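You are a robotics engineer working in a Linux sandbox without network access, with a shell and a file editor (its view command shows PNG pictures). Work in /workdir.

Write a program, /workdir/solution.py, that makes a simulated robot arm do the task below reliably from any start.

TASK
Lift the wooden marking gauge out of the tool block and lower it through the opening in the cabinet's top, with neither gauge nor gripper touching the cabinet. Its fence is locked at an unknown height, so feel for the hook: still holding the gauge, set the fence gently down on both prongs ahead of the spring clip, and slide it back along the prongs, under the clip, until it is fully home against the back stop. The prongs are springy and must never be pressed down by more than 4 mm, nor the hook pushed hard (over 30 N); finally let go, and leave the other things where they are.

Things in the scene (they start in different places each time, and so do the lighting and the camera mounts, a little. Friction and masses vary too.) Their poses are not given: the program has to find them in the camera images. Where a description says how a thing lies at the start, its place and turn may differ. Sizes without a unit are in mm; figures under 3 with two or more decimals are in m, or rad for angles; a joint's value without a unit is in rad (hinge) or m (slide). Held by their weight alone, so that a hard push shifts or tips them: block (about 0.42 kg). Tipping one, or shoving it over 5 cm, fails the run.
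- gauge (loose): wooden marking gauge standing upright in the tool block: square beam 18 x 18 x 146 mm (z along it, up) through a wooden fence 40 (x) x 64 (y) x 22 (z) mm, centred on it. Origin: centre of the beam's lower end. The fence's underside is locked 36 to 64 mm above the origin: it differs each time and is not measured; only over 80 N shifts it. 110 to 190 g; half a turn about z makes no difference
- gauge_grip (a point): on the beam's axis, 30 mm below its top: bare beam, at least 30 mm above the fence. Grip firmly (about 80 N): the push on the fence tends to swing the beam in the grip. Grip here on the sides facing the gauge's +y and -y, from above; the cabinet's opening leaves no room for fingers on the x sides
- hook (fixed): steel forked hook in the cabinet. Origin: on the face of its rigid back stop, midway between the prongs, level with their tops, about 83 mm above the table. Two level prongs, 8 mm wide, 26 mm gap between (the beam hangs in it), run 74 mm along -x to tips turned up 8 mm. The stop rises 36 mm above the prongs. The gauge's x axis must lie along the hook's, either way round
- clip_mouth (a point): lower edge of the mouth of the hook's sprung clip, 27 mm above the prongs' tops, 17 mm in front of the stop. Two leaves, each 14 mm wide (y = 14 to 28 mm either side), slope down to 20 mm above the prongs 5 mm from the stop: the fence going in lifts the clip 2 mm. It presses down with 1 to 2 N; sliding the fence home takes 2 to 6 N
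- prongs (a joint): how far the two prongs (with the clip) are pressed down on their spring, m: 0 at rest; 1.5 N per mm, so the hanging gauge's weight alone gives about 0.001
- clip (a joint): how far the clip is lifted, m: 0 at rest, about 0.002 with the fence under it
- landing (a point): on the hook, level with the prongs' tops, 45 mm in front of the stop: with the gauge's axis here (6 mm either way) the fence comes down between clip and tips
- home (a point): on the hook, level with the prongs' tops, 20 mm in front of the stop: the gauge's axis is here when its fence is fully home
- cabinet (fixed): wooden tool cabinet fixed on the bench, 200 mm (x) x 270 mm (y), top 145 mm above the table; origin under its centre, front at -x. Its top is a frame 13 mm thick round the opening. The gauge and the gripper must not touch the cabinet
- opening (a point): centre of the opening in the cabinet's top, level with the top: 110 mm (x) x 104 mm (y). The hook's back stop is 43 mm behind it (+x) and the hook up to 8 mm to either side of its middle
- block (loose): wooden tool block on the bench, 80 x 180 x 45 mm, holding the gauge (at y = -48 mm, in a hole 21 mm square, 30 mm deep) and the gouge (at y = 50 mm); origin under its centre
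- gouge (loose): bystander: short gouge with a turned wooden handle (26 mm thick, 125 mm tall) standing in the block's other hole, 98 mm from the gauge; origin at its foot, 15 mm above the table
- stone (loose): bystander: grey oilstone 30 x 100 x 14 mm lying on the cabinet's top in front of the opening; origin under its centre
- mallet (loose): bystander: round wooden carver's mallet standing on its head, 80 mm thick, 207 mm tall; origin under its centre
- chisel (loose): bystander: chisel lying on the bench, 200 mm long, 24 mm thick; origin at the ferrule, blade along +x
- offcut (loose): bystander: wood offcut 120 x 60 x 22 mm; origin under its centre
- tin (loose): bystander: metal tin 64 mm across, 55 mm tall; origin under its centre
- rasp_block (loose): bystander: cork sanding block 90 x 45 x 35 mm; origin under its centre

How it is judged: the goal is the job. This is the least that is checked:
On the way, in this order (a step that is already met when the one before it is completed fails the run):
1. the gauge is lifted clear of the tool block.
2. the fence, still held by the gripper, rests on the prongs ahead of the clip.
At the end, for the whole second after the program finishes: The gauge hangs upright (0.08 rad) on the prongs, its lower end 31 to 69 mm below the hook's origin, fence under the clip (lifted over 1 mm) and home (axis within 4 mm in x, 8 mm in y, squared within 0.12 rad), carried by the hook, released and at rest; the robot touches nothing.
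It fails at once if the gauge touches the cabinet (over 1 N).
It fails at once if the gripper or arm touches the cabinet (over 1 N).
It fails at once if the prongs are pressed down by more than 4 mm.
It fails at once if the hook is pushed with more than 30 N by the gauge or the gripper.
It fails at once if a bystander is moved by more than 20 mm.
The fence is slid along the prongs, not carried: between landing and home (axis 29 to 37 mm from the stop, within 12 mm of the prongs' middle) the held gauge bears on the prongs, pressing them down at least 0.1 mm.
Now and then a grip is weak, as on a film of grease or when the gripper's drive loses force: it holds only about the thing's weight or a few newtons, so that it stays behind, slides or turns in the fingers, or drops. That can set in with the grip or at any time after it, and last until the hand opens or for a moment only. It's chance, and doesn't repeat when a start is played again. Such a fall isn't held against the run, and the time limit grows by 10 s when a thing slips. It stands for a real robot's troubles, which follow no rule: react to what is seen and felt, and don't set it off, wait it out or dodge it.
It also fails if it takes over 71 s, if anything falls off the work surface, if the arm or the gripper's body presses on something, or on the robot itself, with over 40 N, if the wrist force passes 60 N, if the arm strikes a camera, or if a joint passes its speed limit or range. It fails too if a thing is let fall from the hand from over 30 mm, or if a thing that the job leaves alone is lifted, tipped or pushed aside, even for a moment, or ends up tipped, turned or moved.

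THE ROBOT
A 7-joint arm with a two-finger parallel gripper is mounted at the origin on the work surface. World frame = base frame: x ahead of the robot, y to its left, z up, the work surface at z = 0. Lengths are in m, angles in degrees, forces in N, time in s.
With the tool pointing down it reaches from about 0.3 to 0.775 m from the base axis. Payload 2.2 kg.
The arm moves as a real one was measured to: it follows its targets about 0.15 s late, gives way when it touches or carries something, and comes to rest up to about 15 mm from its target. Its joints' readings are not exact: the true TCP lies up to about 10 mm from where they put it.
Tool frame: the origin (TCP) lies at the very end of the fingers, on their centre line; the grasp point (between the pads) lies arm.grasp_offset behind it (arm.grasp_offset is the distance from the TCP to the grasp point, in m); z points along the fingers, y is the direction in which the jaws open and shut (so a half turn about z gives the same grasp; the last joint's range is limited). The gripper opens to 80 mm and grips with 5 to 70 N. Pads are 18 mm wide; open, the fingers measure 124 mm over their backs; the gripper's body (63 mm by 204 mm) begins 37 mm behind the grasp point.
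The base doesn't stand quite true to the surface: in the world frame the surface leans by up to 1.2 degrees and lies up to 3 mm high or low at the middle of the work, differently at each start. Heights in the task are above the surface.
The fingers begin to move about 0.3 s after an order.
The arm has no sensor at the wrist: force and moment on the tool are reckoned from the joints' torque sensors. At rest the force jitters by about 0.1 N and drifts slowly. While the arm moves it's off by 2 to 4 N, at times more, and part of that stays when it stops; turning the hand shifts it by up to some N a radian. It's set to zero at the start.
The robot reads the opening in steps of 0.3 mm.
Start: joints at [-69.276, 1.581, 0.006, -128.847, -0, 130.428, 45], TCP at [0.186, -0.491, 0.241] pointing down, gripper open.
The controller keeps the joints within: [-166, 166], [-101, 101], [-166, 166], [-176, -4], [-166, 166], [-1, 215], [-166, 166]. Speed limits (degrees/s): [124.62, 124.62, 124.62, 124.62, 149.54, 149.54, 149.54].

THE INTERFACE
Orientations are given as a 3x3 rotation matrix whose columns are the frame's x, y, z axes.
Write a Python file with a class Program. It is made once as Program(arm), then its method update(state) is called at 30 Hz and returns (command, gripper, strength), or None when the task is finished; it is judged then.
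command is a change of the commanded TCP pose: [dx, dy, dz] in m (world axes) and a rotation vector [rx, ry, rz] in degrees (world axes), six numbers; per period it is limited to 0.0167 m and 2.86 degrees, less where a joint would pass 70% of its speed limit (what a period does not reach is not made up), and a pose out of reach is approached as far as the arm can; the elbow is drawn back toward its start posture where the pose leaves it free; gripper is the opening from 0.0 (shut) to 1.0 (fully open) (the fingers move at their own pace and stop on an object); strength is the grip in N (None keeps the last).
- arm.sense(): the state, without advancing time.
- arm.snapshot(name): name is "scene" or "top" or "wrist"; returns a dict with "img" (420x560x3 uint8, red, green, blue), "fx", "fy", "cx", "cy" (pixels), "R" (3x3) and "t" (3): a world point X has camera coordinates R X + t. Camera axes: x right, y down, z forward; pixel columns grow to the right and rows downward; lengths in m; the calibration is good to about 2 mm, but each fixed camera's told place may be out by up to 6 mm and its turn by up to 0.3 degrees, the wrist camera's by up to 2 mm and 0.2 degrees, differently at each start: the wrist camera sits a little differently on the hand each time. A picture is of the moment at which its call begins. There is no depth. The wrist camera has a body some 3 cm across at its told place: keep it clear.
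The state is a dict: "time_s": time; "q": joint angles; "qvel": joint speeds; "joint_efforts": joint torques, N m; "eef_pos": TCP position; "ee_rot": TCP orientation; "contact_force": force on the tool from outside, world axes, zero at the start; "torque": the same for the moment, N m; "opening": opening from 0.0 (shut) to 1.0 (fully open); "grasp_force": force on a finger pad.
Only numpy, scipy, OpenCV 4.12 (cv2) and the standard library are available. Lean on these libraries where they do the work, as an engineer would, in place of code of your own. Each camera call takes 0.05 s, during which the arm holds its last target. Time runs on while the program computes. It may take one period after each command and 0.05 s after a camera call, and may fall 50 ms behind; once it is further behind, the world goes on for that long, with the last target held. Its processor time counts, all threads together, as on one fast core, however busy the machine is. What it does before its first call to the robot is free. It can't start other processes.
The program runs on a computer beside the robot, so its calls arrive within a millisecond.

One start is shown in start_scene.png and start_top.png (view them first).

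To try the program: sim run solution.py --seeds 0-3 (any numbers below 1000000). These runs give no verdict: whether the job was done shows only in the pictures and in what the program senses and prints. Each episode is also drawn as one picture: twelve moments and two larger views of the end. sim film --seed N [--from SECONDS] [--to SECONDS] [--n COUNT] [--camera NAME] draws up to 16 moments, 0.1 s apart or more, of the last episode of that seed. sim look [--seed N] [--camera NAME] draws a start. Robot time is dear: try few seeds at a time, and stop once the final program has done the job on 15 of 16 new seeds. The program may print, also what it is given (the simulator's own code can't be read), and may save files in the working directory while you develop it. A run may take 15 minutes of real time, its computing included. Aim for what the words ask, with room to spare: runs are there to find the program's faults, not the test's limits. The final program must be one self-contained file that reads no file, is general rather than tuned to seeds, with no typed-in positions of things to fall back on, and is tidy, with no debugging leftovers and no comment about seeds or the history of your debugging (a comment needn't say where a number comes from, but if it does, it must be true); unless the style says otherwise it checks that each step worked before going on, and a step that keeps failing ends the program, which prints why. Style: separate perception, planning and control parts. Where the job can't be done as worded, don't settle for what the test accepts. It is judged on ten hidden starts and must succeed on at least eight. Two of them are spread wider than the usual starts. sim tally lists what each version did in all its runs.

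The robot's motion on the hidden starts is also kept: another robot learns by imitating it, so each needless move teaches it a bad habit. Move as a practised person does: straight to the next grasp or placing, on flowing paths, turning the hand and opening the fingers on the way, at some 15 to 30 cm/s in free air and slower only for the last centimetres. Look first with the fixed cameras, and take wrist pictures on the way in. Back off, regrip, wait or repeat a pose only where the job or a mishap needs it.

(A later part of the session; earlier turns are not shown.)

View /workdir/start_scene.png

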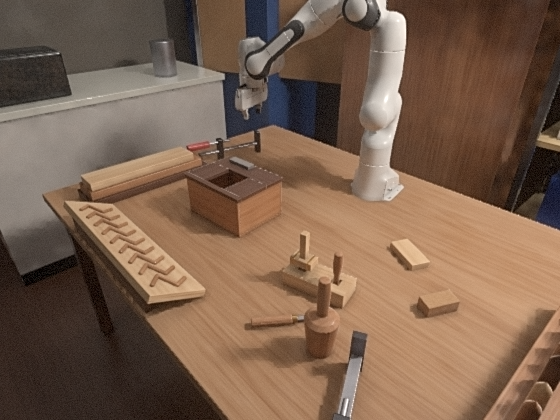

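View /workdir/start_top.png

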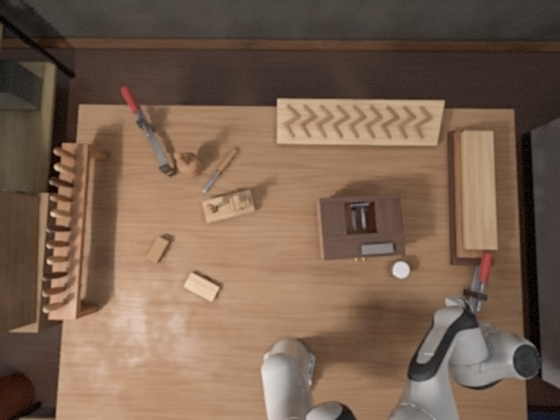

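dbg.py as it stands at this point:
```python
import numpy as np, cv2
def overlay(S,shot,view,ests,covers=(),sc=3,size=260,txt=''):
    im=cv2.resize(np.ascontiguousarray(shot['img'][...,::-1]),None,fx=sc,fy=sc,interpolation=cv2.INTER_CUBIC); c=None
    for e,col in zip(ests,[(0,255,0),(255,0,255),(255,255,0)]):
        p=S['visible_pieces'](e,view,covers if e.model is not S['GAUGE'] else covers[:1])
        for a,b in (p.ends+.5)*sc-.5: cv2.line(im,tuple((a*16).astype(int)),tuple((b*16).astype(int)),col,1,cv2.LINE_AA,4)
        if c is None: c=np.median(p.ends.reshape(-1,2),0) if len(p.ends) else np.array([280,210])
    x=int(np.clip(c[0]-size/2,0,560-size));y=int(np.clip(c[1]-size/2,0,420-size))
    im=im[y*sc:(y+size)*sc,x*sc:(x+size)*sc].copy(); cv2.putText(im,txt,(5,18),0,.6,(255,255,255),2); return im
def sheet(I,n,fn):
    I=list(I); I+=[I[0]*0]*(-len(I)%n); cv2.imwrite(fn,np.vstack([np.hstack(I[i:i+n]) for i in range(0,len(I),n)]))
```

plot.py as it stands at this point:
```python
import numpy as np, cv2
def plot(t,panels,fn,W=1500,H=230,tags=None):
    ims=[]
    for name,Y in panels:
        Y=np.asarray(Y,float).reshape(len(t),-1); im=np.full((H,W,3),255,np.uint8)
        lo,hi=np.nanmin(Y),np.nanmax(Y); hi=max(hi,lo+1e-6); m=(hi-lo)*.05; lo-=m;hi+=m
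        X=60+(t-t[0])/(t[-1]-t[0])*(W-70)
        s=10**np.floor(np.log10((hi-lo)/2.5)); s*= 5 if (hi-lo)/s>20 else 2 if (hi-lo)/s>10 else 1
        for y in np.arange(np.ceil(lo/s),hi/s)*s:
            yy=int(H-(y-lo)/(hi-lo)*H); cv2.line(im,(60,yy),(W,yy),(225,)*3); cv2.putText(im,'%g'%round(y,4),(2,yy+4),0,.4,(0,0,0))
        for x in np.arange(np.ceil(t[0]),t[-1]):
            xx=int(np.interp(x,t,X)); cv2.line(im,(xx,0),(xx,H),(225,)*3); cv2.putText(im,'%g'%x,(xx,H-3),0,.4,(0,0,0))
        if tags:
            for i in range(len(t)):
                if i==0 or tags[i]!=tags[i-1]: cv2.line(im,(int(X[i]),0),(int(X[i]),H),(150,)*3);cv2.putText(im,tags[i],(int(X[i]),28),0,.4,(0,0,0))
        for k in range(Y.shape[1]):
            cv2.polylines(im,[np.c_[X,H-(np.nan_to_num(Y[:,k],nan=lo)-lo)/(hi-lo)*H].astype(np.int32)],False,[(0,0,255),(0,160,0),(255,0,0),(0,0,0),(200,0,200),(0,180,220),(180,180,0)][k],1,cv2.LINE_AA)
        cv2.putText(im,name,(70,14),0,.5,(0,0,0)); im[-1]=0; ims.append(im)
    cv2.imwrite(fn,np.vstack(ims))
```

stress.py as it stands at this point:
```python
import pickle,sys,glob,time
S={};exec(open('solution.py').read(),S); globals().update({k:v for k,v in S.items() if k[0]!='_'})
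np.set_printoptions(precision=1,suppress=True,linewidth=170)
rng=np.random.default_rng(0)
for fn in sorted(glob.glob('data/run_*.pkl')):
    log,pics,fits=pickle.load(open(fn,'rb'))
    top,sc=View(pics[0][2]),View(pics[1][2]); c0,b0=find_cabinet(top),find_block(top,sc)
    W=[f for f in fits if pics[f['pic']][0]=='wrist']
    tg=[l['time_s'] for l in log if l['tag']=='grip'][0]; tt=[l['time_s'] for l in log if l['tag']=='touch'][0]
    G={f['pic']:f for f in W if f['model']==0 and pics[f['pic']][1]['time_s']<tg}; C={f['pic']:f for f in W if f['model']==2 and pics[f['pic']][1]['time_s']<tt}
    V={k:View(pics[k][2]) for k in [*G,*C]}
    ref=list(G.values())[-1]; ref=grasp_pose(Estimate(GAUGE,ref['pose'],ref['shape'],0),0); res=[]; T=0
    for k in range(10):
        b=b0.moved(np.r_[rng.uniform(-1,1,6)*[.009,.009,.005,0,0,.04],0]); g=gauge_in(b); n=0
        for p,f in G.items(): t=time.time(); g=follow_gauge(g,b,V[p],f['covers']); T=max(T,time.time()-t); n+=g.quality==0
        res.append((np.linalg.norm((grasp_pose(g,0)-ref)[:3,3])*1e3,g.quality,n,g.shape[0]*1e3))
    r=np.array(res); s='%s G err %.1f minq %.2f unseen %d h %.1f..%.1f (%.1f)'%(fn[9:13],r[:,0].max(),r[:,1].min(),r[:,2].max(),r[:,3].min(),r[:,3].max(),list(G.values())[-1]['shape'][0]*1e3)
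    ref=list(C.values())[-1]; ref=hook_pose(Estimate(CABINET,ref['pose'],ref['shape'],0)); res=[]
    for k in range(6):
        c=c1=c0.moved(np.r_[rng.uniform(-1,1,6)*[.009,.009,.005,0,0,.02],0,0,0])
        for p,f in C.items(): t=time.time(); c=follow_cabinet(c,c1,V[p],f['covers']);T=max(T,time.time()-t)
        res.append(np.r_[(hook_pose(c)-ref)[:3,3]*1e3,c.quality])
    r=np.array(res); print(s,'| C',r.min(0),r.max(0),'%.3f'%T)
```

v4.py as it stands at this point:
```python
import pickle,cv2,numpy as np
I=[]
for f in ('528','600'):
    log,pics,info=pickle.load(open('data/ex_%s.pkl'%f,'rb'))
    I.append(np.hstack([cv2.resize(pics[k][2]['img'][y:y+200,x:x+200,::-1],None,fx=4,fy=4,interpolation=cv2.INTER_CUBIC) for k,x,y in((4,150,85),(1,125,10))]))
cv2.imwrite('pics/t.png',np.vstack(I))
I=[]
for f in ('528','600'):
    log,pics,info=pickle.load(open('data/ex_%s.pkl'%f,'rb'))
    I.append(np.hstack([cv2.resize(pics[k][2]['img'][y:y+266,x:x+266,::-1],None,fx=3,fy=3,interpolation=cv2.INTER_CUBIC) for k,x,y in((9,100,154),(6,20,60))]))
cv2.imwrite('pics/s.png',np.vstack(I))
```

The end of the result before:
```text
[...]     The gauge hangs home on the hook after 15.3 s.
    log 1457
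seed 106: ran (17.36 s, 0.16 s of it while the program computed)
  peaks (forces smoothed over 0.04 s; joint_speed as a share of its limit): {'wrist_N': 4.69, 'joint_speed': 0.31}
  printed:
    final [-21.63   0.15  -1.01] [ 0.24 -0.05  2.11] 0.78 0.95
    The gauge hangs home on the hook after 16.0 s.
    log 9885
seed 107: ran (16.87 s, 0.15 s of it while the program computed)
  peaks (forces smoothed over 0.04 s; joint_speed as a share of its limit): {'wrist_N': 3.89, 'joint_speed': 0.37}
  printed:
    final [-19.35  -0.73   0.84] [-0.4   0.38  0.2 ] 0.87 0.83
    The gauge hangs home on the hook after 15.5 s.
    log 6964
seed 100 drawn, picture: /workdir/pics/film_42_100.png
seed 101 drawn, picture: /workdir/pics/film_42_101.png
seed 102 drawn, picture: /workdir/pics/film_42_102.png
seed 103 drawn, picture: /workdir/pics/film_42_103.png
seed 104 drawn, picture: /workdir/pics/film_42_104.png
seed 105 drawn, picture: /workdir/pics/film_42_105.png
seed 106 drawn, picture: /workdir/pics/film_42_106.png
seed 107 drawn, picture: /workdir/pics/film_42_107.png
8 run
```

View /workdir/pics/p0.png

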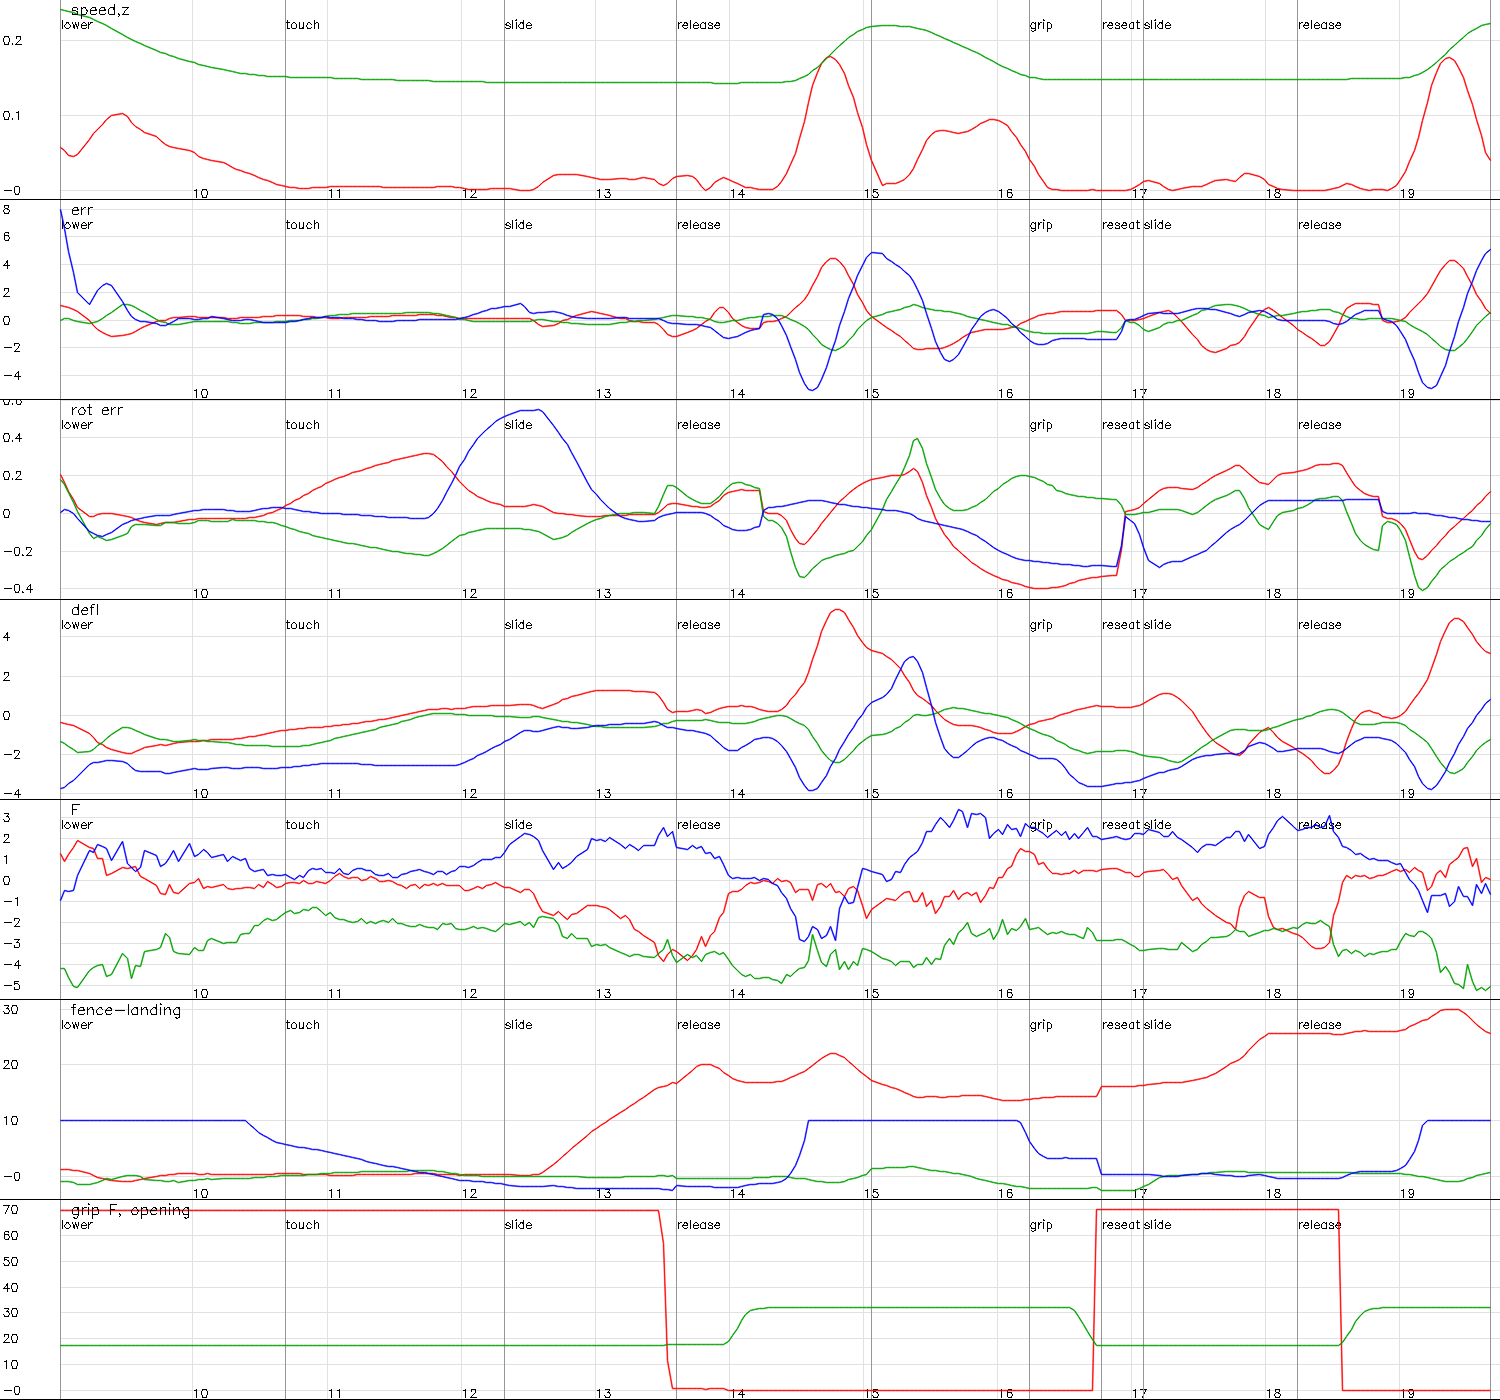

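```bash
cd /workdir; sed -i 's/lo,hi=np.nanmin(Y),np.nanmax(Y);/Y=Y if np.isfinite(Y).any() else np.zeros_like(Y); lo,hi=np.nanmin(Y),np.nanmax(Y);/' plot.py; python3 show.py 8423 12 17; cp pics/s.png pics/s1.png; cp pics/p0.png pics/p1.png; python3 show.py 9885 12 17; cp pics/s.png pics/s2.png; python3 show.py 5872; python3 margins.py 3147 7238 8423 3862 1457 9885 6964 8355 5630 3266
```

View /workdir/pics/film_42_100.png

View /workdir/pics/s.png

View /workdir/pics/s1.png

View /workdir/pics/s2.png

```text
13.07 G [-1.19 -0.53 72.05] [ 0.27 -0.45  0.12] [35.94] 0.75 
13.32 G [-1.34 -0.52 72.07] [ 0.27 -0.34  0.11] [35.94] 0.77 
13.57 G [-1.36 -0.51 72.09] [ 0.28 -0.34  0.1 ] [35.94] 0.81 
13.82 G [-1.96 -0.5  72.25] [0.29 0.19 0.09] [35.92] 0.80 
14.07 G [-1.99 -0.51 72.3 ] [0.29 0.21 0.09] [35.92] 0.76 
14.32 G [-2.29 -0.47 72.38] [0.29 0.37 0.07] [35.92] 0.75 
14.57 G [-2.26 -0.43 72.41] [0.28 0.46 0.04] [35.92] 0.71 
14.57 G [-1.18 -0.46 71.48] [ 0.24 -2.18  0.06] [35.92] 0.74 
14.82 G [-2.41 -0.44 72.43] [0.24 0.51 0.09] [35.92] 0.67 
14.82 G [-8.91 -0.46 71.87] [0.15 2.38 0.05] [35.91] 0.86 
16.30 C [ 468.04 -343.76  148.02] [-1.63 -0.72  9.7 ] [ 0.3  -6.29  0.41] 0.89 [ 512.7  -344.34   87.08]
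16.30 G [ 492.99 -348.74   87.45] [-1.11 -0.04  9.74] [35.86] 0.91 
12.49 G [-4.9  -0.05 61.7 ] [0.22 1.95 0.12] [44.87] 0.82 
12.74 G [-4.86 -0.03 61.7 ] [0.21 1.93 0.13] [44.87] 0.83 
12.99 G [-4.34  0.   61.51] [0.13 1.24 0.12] [44.9] 0.79 
13.24 G [-4.24  0.02 61.43] [0.13 1.17 0.11] [44.9] 0.79 
13.49 G [-4.41  0.03 61.44] [0.13 1.27 0.1 ] [44.9] 0.85 
16.01 C [ 569.58 -261.18  150.16] [-0.54 -1.26 -1.74] [ 0.42 -5.92  0.39] 0.75 [ 614.13 -269.02   89.58]
16.01 G [ 592.55 -268.23   88.1 ] [-0.33 -1.31  0.36] [44.89] 0.78 
3.97 B [449.91 319.66   3.63] [  -2.39    0.04 -176.21] [50.] 0.67 
3.97 G [453.7  367.17  57.84] [0.24 2.36 5.82] [40.02] 0.24 
4.22 B [451.4  322.77   6.9 ] [   0.35    0.25 -176.55] [50.] 0.59 
4.22 G [450.59 367.32  78.52] [-0.07  1.01  1.33] [57.29] 0.28 
4.47 B [449.98 321.83   6.02] [  -0.58   -0.   -176.6 ] [50.] 0.67 
4.47 G [447.85 369.77  69.4 ] [0.48 0.91 2.25] [48.82] 0.27 
4.95 B [449.38 322.73   6.65] [  -0.38   -0.1  -176.52] [50.] 0.70 
4.95 G [444.13 370.37  63.63] [-1.26 -0.16  1.89] [41.48] 0.32 
5.33 B [449.35 322.74   6.97] [  -0.2    -0.47 -176.43] [50.] 0.67 
5.33 G [444.96 370.38  67.32] [-0.83  0.68  2.66] [46.08] 0.35 
5.72 B [448.96 322.63   6.82] [  -0.49   -0.08 -176.55] [50.] 0.63 
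5.72 G [443.62 370.23  63.84] [-1.61 -0.16  1.76] [41.13] 0.31 
3147 z0 -2.7 press max 1.9 window [1.3 1.4] y max 1.1 land x -44.8 end x -20.3 grip below top 31.0 held xy [-0.3  0.5] h 45 hook [0.3 6.7 2.7] minq G 0.68 C 0.81 max defl rise 0.3
7238 z0 -1.4 press max 1.8 window [1.3 1.6] y max 1.2 land x -44.7 end x -20.4 grip below top 30.6 held xy [-1.9 -0.2] h 40 hook [ 0.5 -0.6  3.1] minq G 0.64 C 0.81 max defl rise 0.2
8423 z0 -0.2 press max 1.8 window [1.5 1.5] y max 1.2 land x -44.9 end x -21.3 grip below top 28.4 held xy [-2.  -0.6] h 36 hook [ 0.3 -6.3  0.4] minq G 0.60 C 0.89 max defl rise 0.3
3862 z0 -0.2 press max 1.8 window [1.3 1.4] y max 1.5 land x -44.8 end x -19.3 grip below top 28.3 held xy [-2.9 -0.4] h 43 hook [0.3 4.1 2.3] minq G 0.70 C 0.79 max defl rise 0.3
1457 z0 -1.8 press max 1.7 window [1.3 1.6] y max 1.0 land x -44.8 end x -20.9 grip below top 30.7 held xy [-2.   1.5] h 51 hook [ 0.4 -4.6  2.8] minq G 0.34 C 0.75 max defl rise 0.5
9885 z0 -0.4 press max 1.7 window [1.2 1.3] y max 1.5 land x -44.9 end x -19.7 grip below top 30.6 held xy [-4.4  0.1] h 45 hook [ 0.4 -5.9  0.4] minq G 0.67 C 0.75 max defl rise 0.4
6964 z0 -0.4 press max 1.8 window [1.3 1.4] y max 1.1 land x -44.8 end x -20.4 grip below top 30.9 held xy [-0.5  0.9] h 63 hook [ 0.4 -6.6  3.9] minq G 0.71 C 0.58 max defl rise 0.2
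8355 z0 -1.9 press max 1.9 window [1.4 1.5] y max 1.0 land x -44.9 end x -19.8 grip below top 29.5 held xy [-2.2 -0.5] h 45 hook [ 0.2 -8.4  2.4] minq G 0.24 C 0.73 max defl rise 0.5
5630 z0 -0.6 press max 1.9 window [1.4 1.5] y max 1.3 land x -45.0 end x -19.9 grip below top 30.2 held xy [-1.9 -0.5] h 50 hook [ 0.4 -1.9  0.7] minq G 0.36 C 0.78 max defl rise 0.3
3266 z0 -0.7 press max 1.9 window [1.5 1.6] y max 2.0 land x -44.8 end x -19.4 grip below top 30.5 held xy [-2.  -0.7] h 53 hook [0.5 1.1 1.8] minq G 0.22 C 0.79 max defl rise 0.3
```

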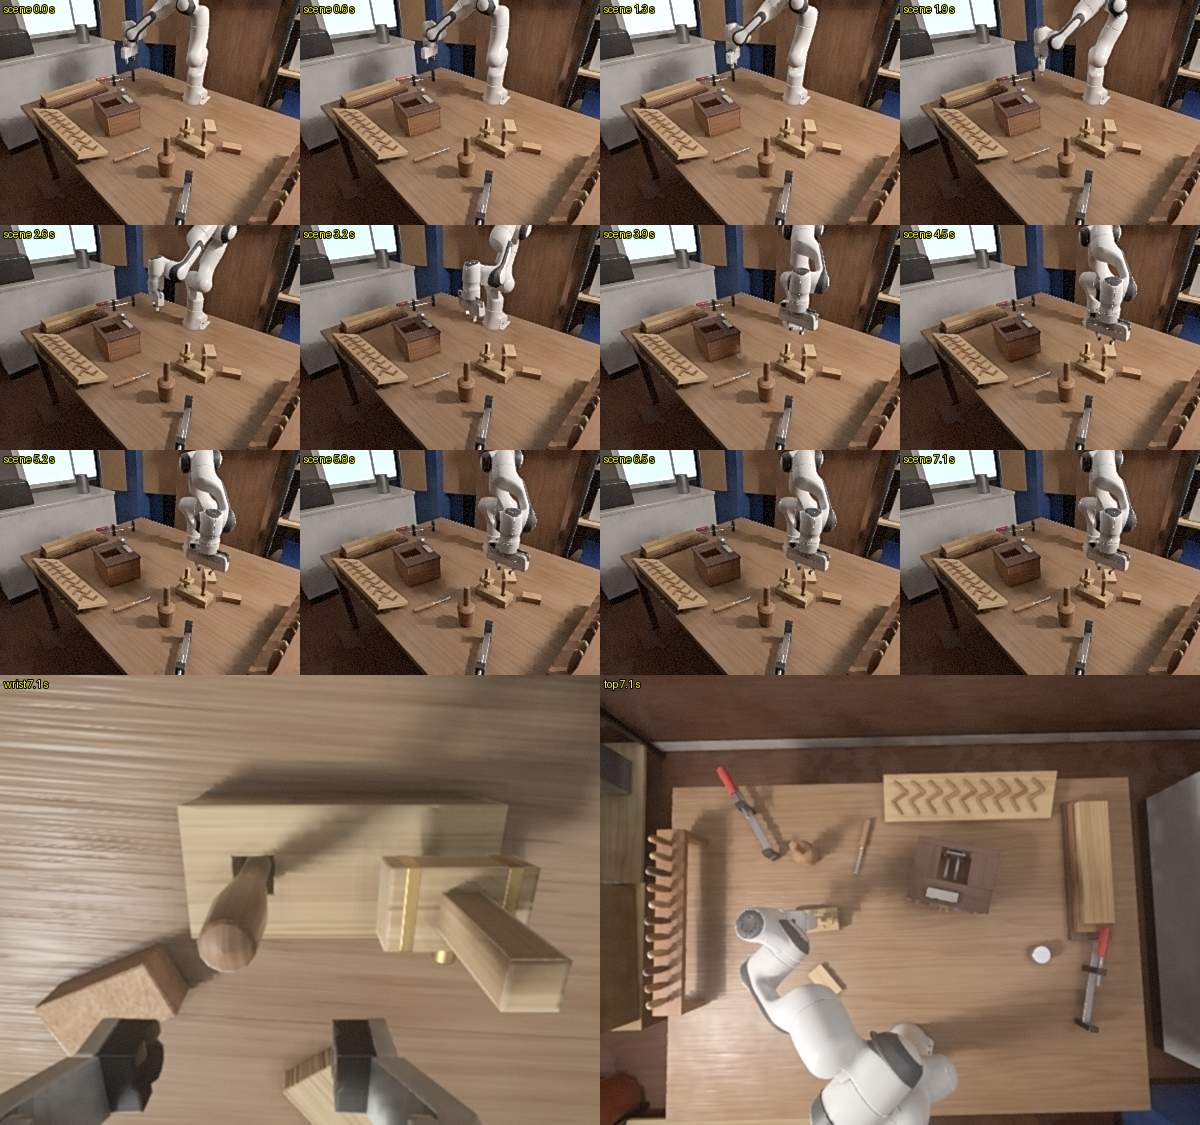

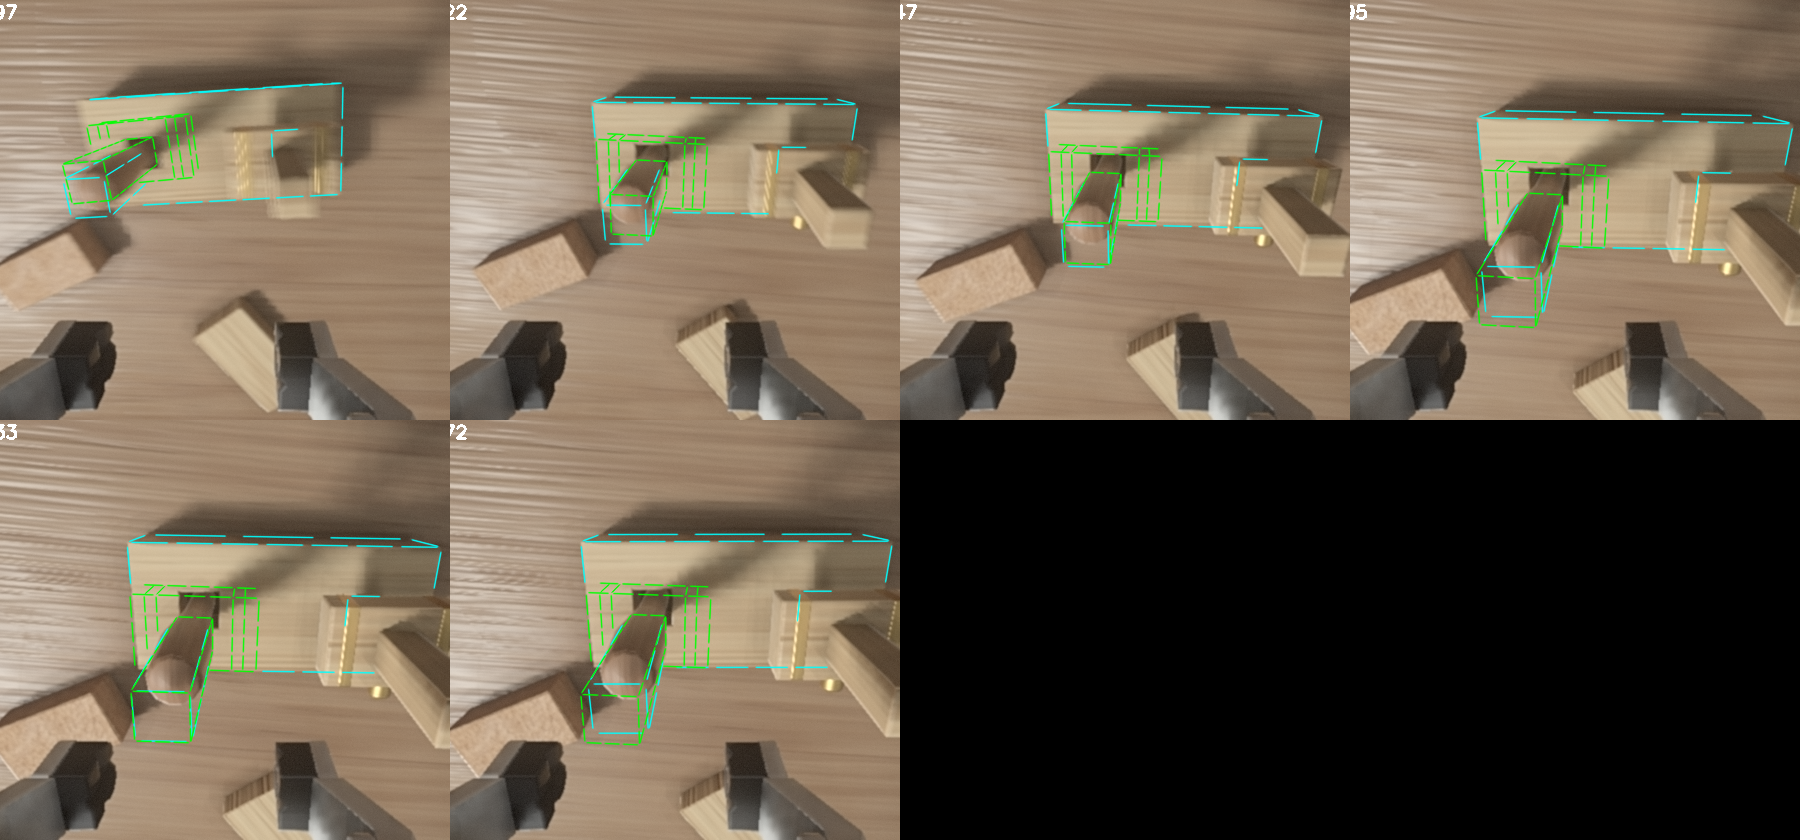

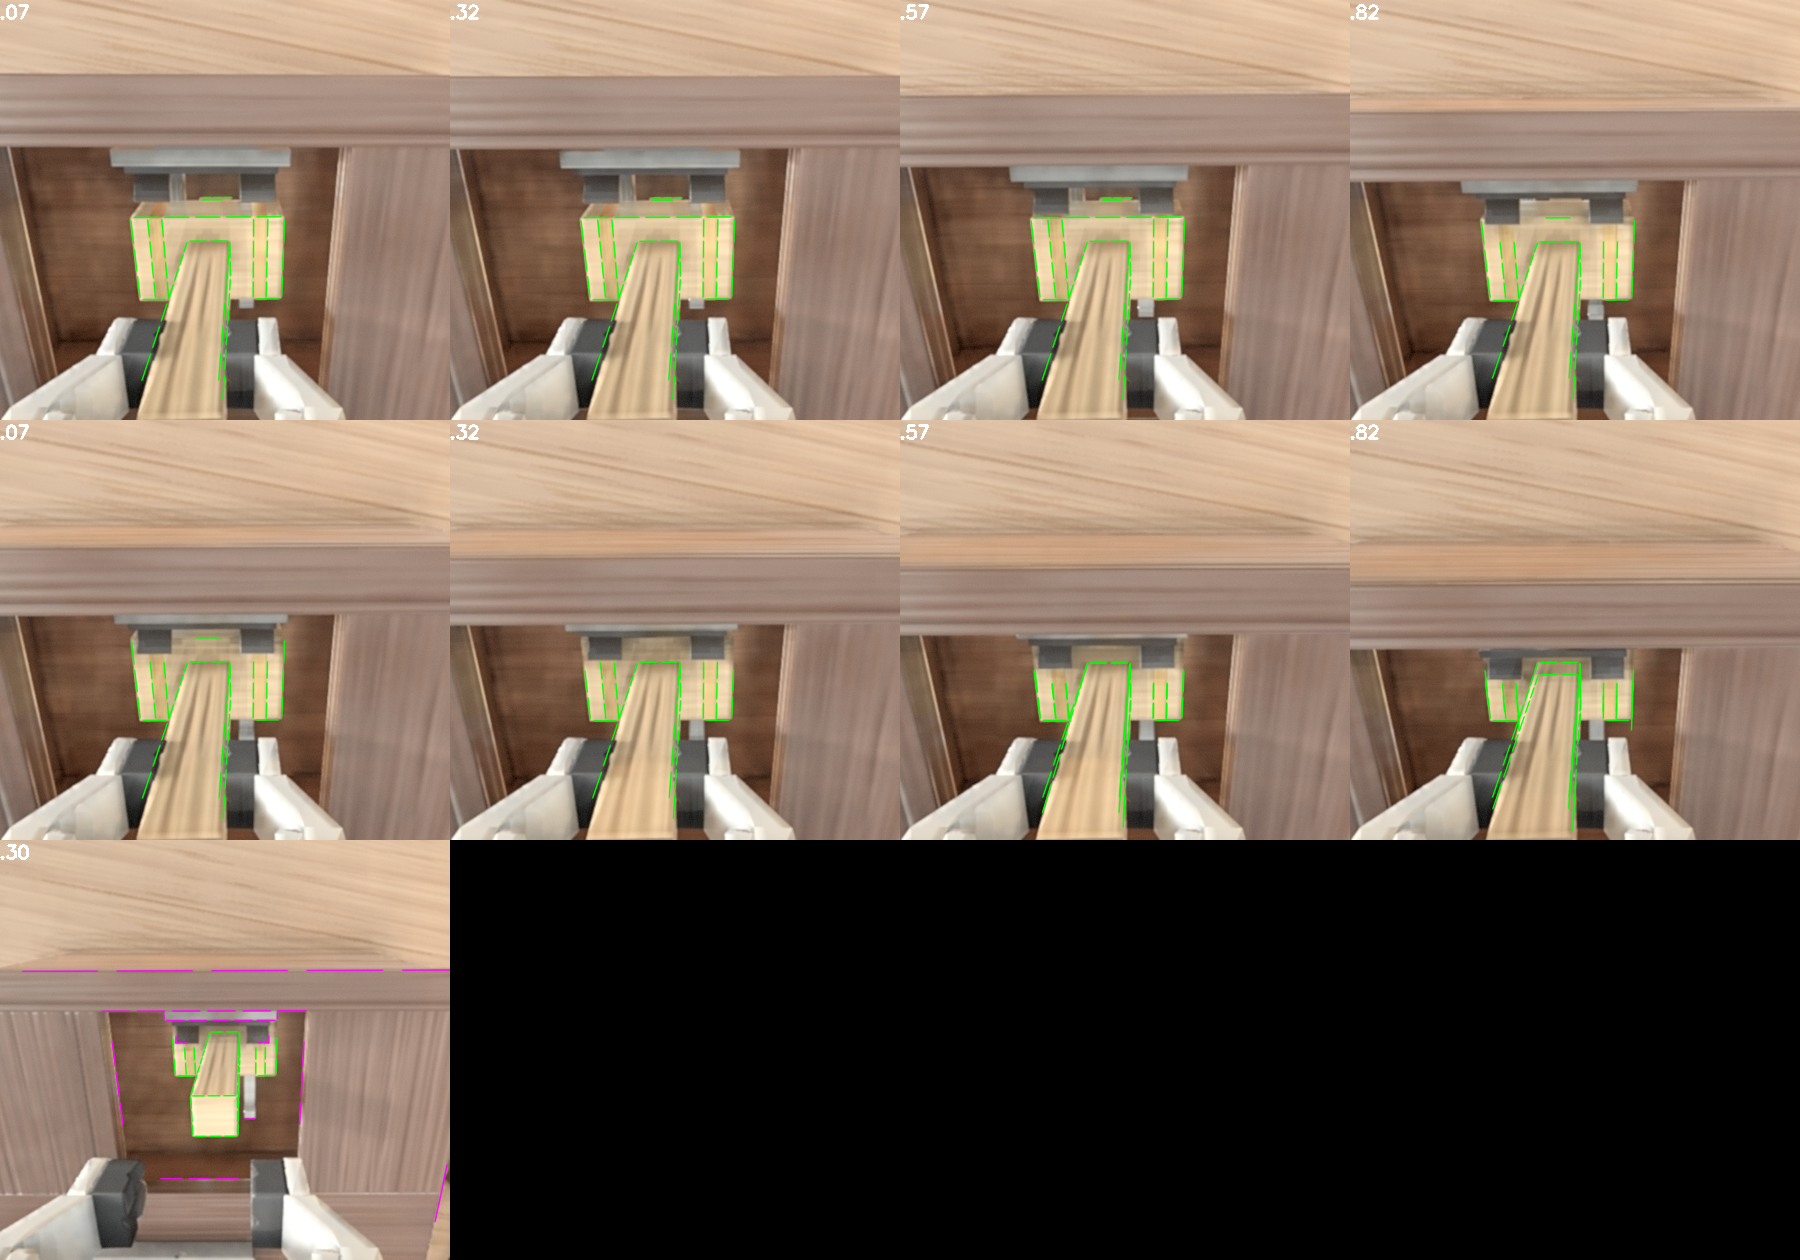

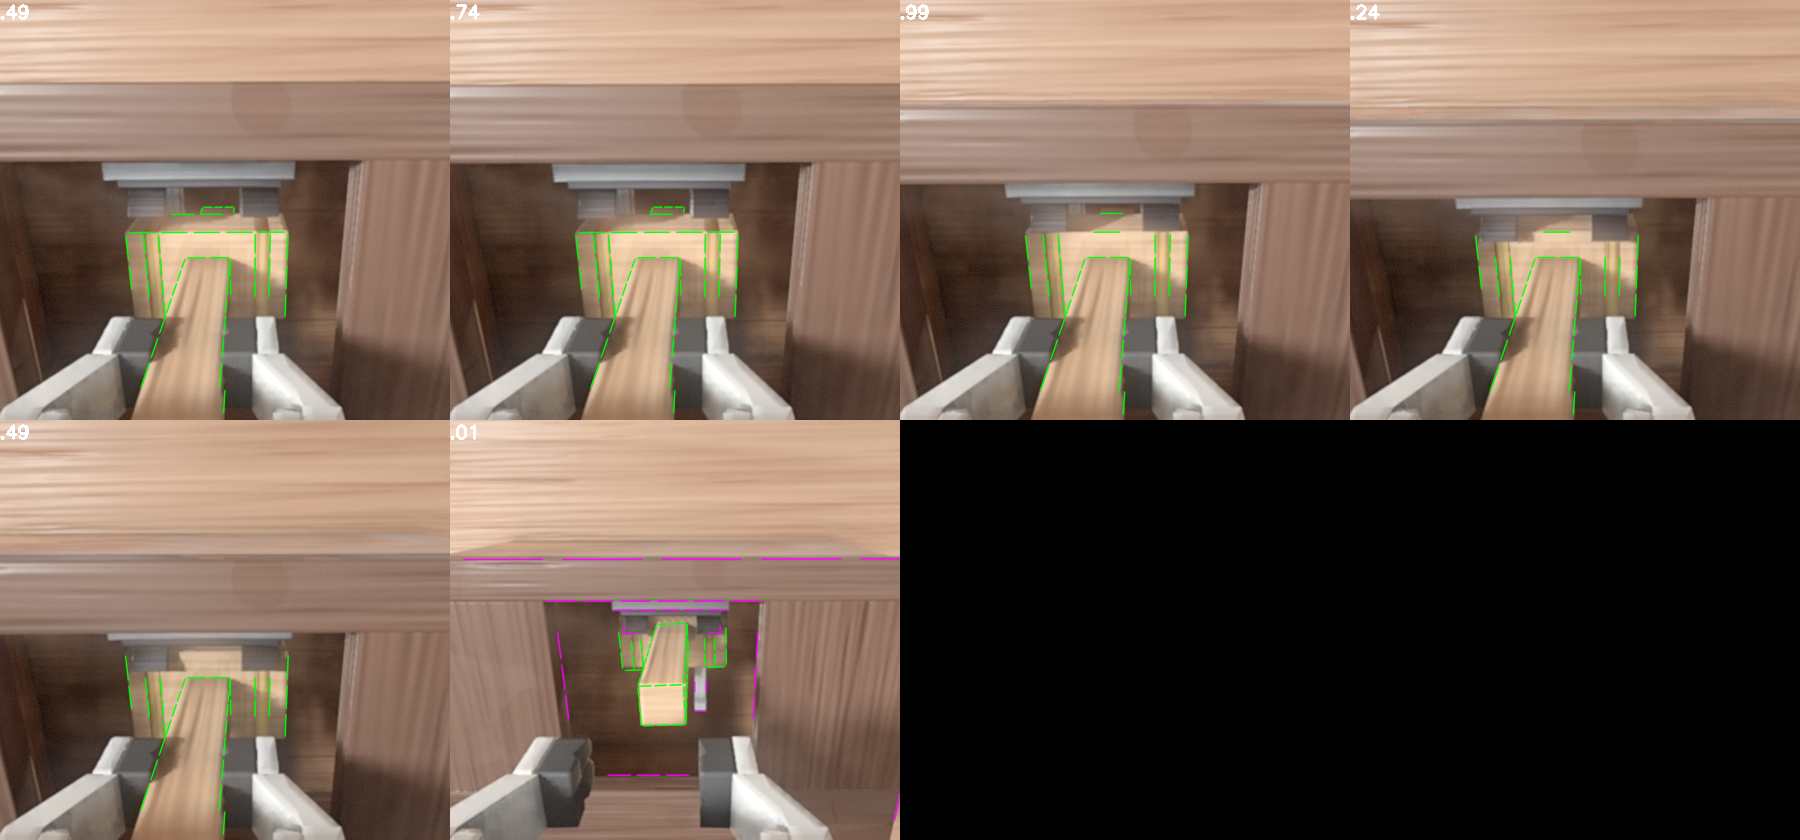

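```bash
cd /workdir; python3 show.py 9885 0 12 | grep ' G' | head -16; cat > ends.py <<'E'
import pickle,sys,glob,time
from dbg import *
S={};exec(open('solution.py').read(),S); globals().update({k:v for k,v in S.items() if k[0]!='_'})
np.set_printoptions(precision=2,suppress=True,linewidth=170)
for fn in sorted(glob.glob('data/run_*.pkl')):
    log,pics,fits=pickle.load(open(fn,'rb'))
    top,sc=View(pics[0][2]),View(pics[1][2]); b=find_block(top,sc); P=facing_out(b.pose); o=[]
    for T in (P,P@frame(rotation=turn(np.pi*Z))):
        bl=fit(Estimate(BLOCK, T, [50 * MM], spread((3, 3, 2), (0.5, 0.5, 2), [8])), top); a=fit(bl.loosened(spread((5, 5, 3), (0.3, 0.3, 1), [0])), sc)
        h=np.linspace(GOUGE_TOP*(1,1,.6),GOUGE_TOP,8); r=[]
        for v,e in ((top,bl),(sc,a)):
            c=np.log(v.sample(v.project(apply(e.pose,h))[None])[0]).mean(0); r+=[c[0]-c[1],-c[1]]
        o.append(r+[a.quality,fit(gauge_in(a),sc).quality,fit(gauge_in(bl),top).quality])
    print(fn[9:13],np.array(o[0])-o[1],np.array(o[0][4:]))
log,pics,fits=pickle.load(open('data/run_9885.pkl','rb'))
cv2.imwrite('pics/t.png',cv2.resize(pics[-1][2]['img'][150:330,170:370,::-1],None,fx=5,fy=5,interpolation=cv2.INTER_CUBIC))
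E
python3 ends.py
```

View /workdir/pics/t.png

View /workdir/pics/s.png

```text
3.59 G [540.38 218.64  68.9 ] [  0.2   -2.07 -18.79] [45.09] 0.89 
3.84 G [540.04 219.37  68.34] [  0.3   -2.13 -18.92] [45.44] 0.73 
4.09 G [540.05 219.74  68.44] [  0.21  -2.65 -19.  ] [46.73] 0.67 
4.34 G [539.6  220.18  68.45] [  0.13  -2.93 -18.96] [47.38] 0.74 
4.59 G [539.01 220.73  68.66] [  0.57  -2.91 -19.  ] [44.95] 0.73 
5.58 G [-4.4   0.06 61.67] [0.1  1.2  0.09] [44.9] 0.75 
6.06 G [-3.86  0.03 61.76] [0.07 0.54 0.12] [44.93] 0.70 
6.06 G [-3.77  0.02 61.89] [0.05 0.18 0.12] [44.93] 0.69 
6.06 G [-4.79 -0.1  62.13] [0.54 1.96 0.75] [45.02] 0.76 
6.41 G [-4.84 -0.03 62.02] [0.21 1.77 0.11] [44.86] 0.77 
6.76 G [-4.67 -0.01 61.92] [0.22 1.65 0.11] [44.87] 0.70 
6.76 G [-4.83 -0.02 61.84] [0.08 2.39 0.16] [44.87] 0.75 
7.11 G [-4.82 -0.03 61.95] [0.23 1.83 0.14] [44.87] 0.77 
7.46 G [-4.38  0.01 61.91] [0.14 1.26 0.14] [44.9] 0.75 
7.81 G [-4.45  0.   61.89] [0.16 1.34 0.15] [44.9] 0.73 
8.16 G [-4.5  -0.   61.91] [0.15 1.4  0.12] [44.9] 0.79 
0637 [0.07 0.29 0.03 0.07 0.25 0.35 0.09] [0.72 0.86 0.43]
0916 [ 0.04 -0.02  0.07  0.14  0.13  0.5   0.13] [0.74 0.83 0.39]
1414 [ 0.08  0.21  0.03 -0.1   0.22  0.36  0.2 ] [0.83 0.82 0.44]
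1457 [0.06 0.22 0.13 0.43 0.13 0.44 0.33] [0.71 0.86 0.59]
1517 [0.08 0.33 0.09 0.37 0.08 0.4  0.53] [0.8  0.84 0.77]
1704 [0.07 0.27 0.17 0.46 0.11 0.26 0.42] [0.86 0.71 0.66]
2227 [0.05 0.03 0.13 0.25 0.08 0.24 0.18] [0.86 0.79 0.39]
2663 [0.06 0.11 0.13 0.28 0.03 0.39 0.5 ] [0.77 0.86 0.7 ]
3147 [0.11 0.29 0.14 0.45 0.13 0.41 0.39] [0.81 0.77 0.68]
3266 [ 0.08  0.16  0.08 -0.01  0.07  0.3   0.01] [0.66 0.71 0.34]
3862 [0.1  0.26 0.13 0.14 0.25 0.14 0.34] [0.86 0.69 0.49]
3875 [ 0.08  0.25  0.1   0.34 -0.03  0.12  0.53] [0.7  0.76 0.8 ]
3881 [0.09 0.33 0.08 0.11 0.17 0.29 0.16] [0.79 0.82 0.5 ]
5468 [0.07 0.   0.09 0.1  0.02 0.36 0.13] [0.54 0.77 0.4 ]
5630 [0.07 0.26 0.06 0.11 0.14 0.38 0.39] [0.81 0.8  0.61]
5872 [ 0.02 -0.03  0.14  0.31  0.16  0.23  0.37] [0.83 0.67 0.55]
6964 [0.1  0.22 0.27 0.9  0.14 0.33 0.15] [0.8  0.8  0.39]
7238 [ 0.08  0.12  0.04 -0.06  0.11  0.41  0.37] [0.82 0.78 0.51]
7327 [0.07 0.3  0.07 0.2  0.05 0.41 0.25] [0.74 0.8  0.59]
7703 [0.08 0.02 0.09 0.28 0.04 0.14 0.62] [0.74 0.75 0.82]
7946 [0.05 0.22 0.12 0.35 0.19 0.34 0.43] [0.77 0.73 0.67]
7971 [0.03 0.02 0.09 0.17 0.14 0.5  0.39] [0.82 0.85 0.61]
8355 [0.11 0.08 0.1  0.09 0.06 0.33 0.33] [0.66 0.76 0.57]
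8423 [0.1  0.35 0.08 0.09 0.19 0.4  0.33] [0.8  0.85 0.67]
9210 [ 0.05  0.14  0.03 -0.01  0.02  0.26  0.28] [0.66 0.74 0.57]
9377 [0.04 0.17 0.08 0.25 0.11 0.32 0.4 ] [0.83 0.82 0.63]
9885 [ 0.02 -0.14  0.07  0.26  0.11  0.29  0.53] [0.86 0.81 0.81]
```

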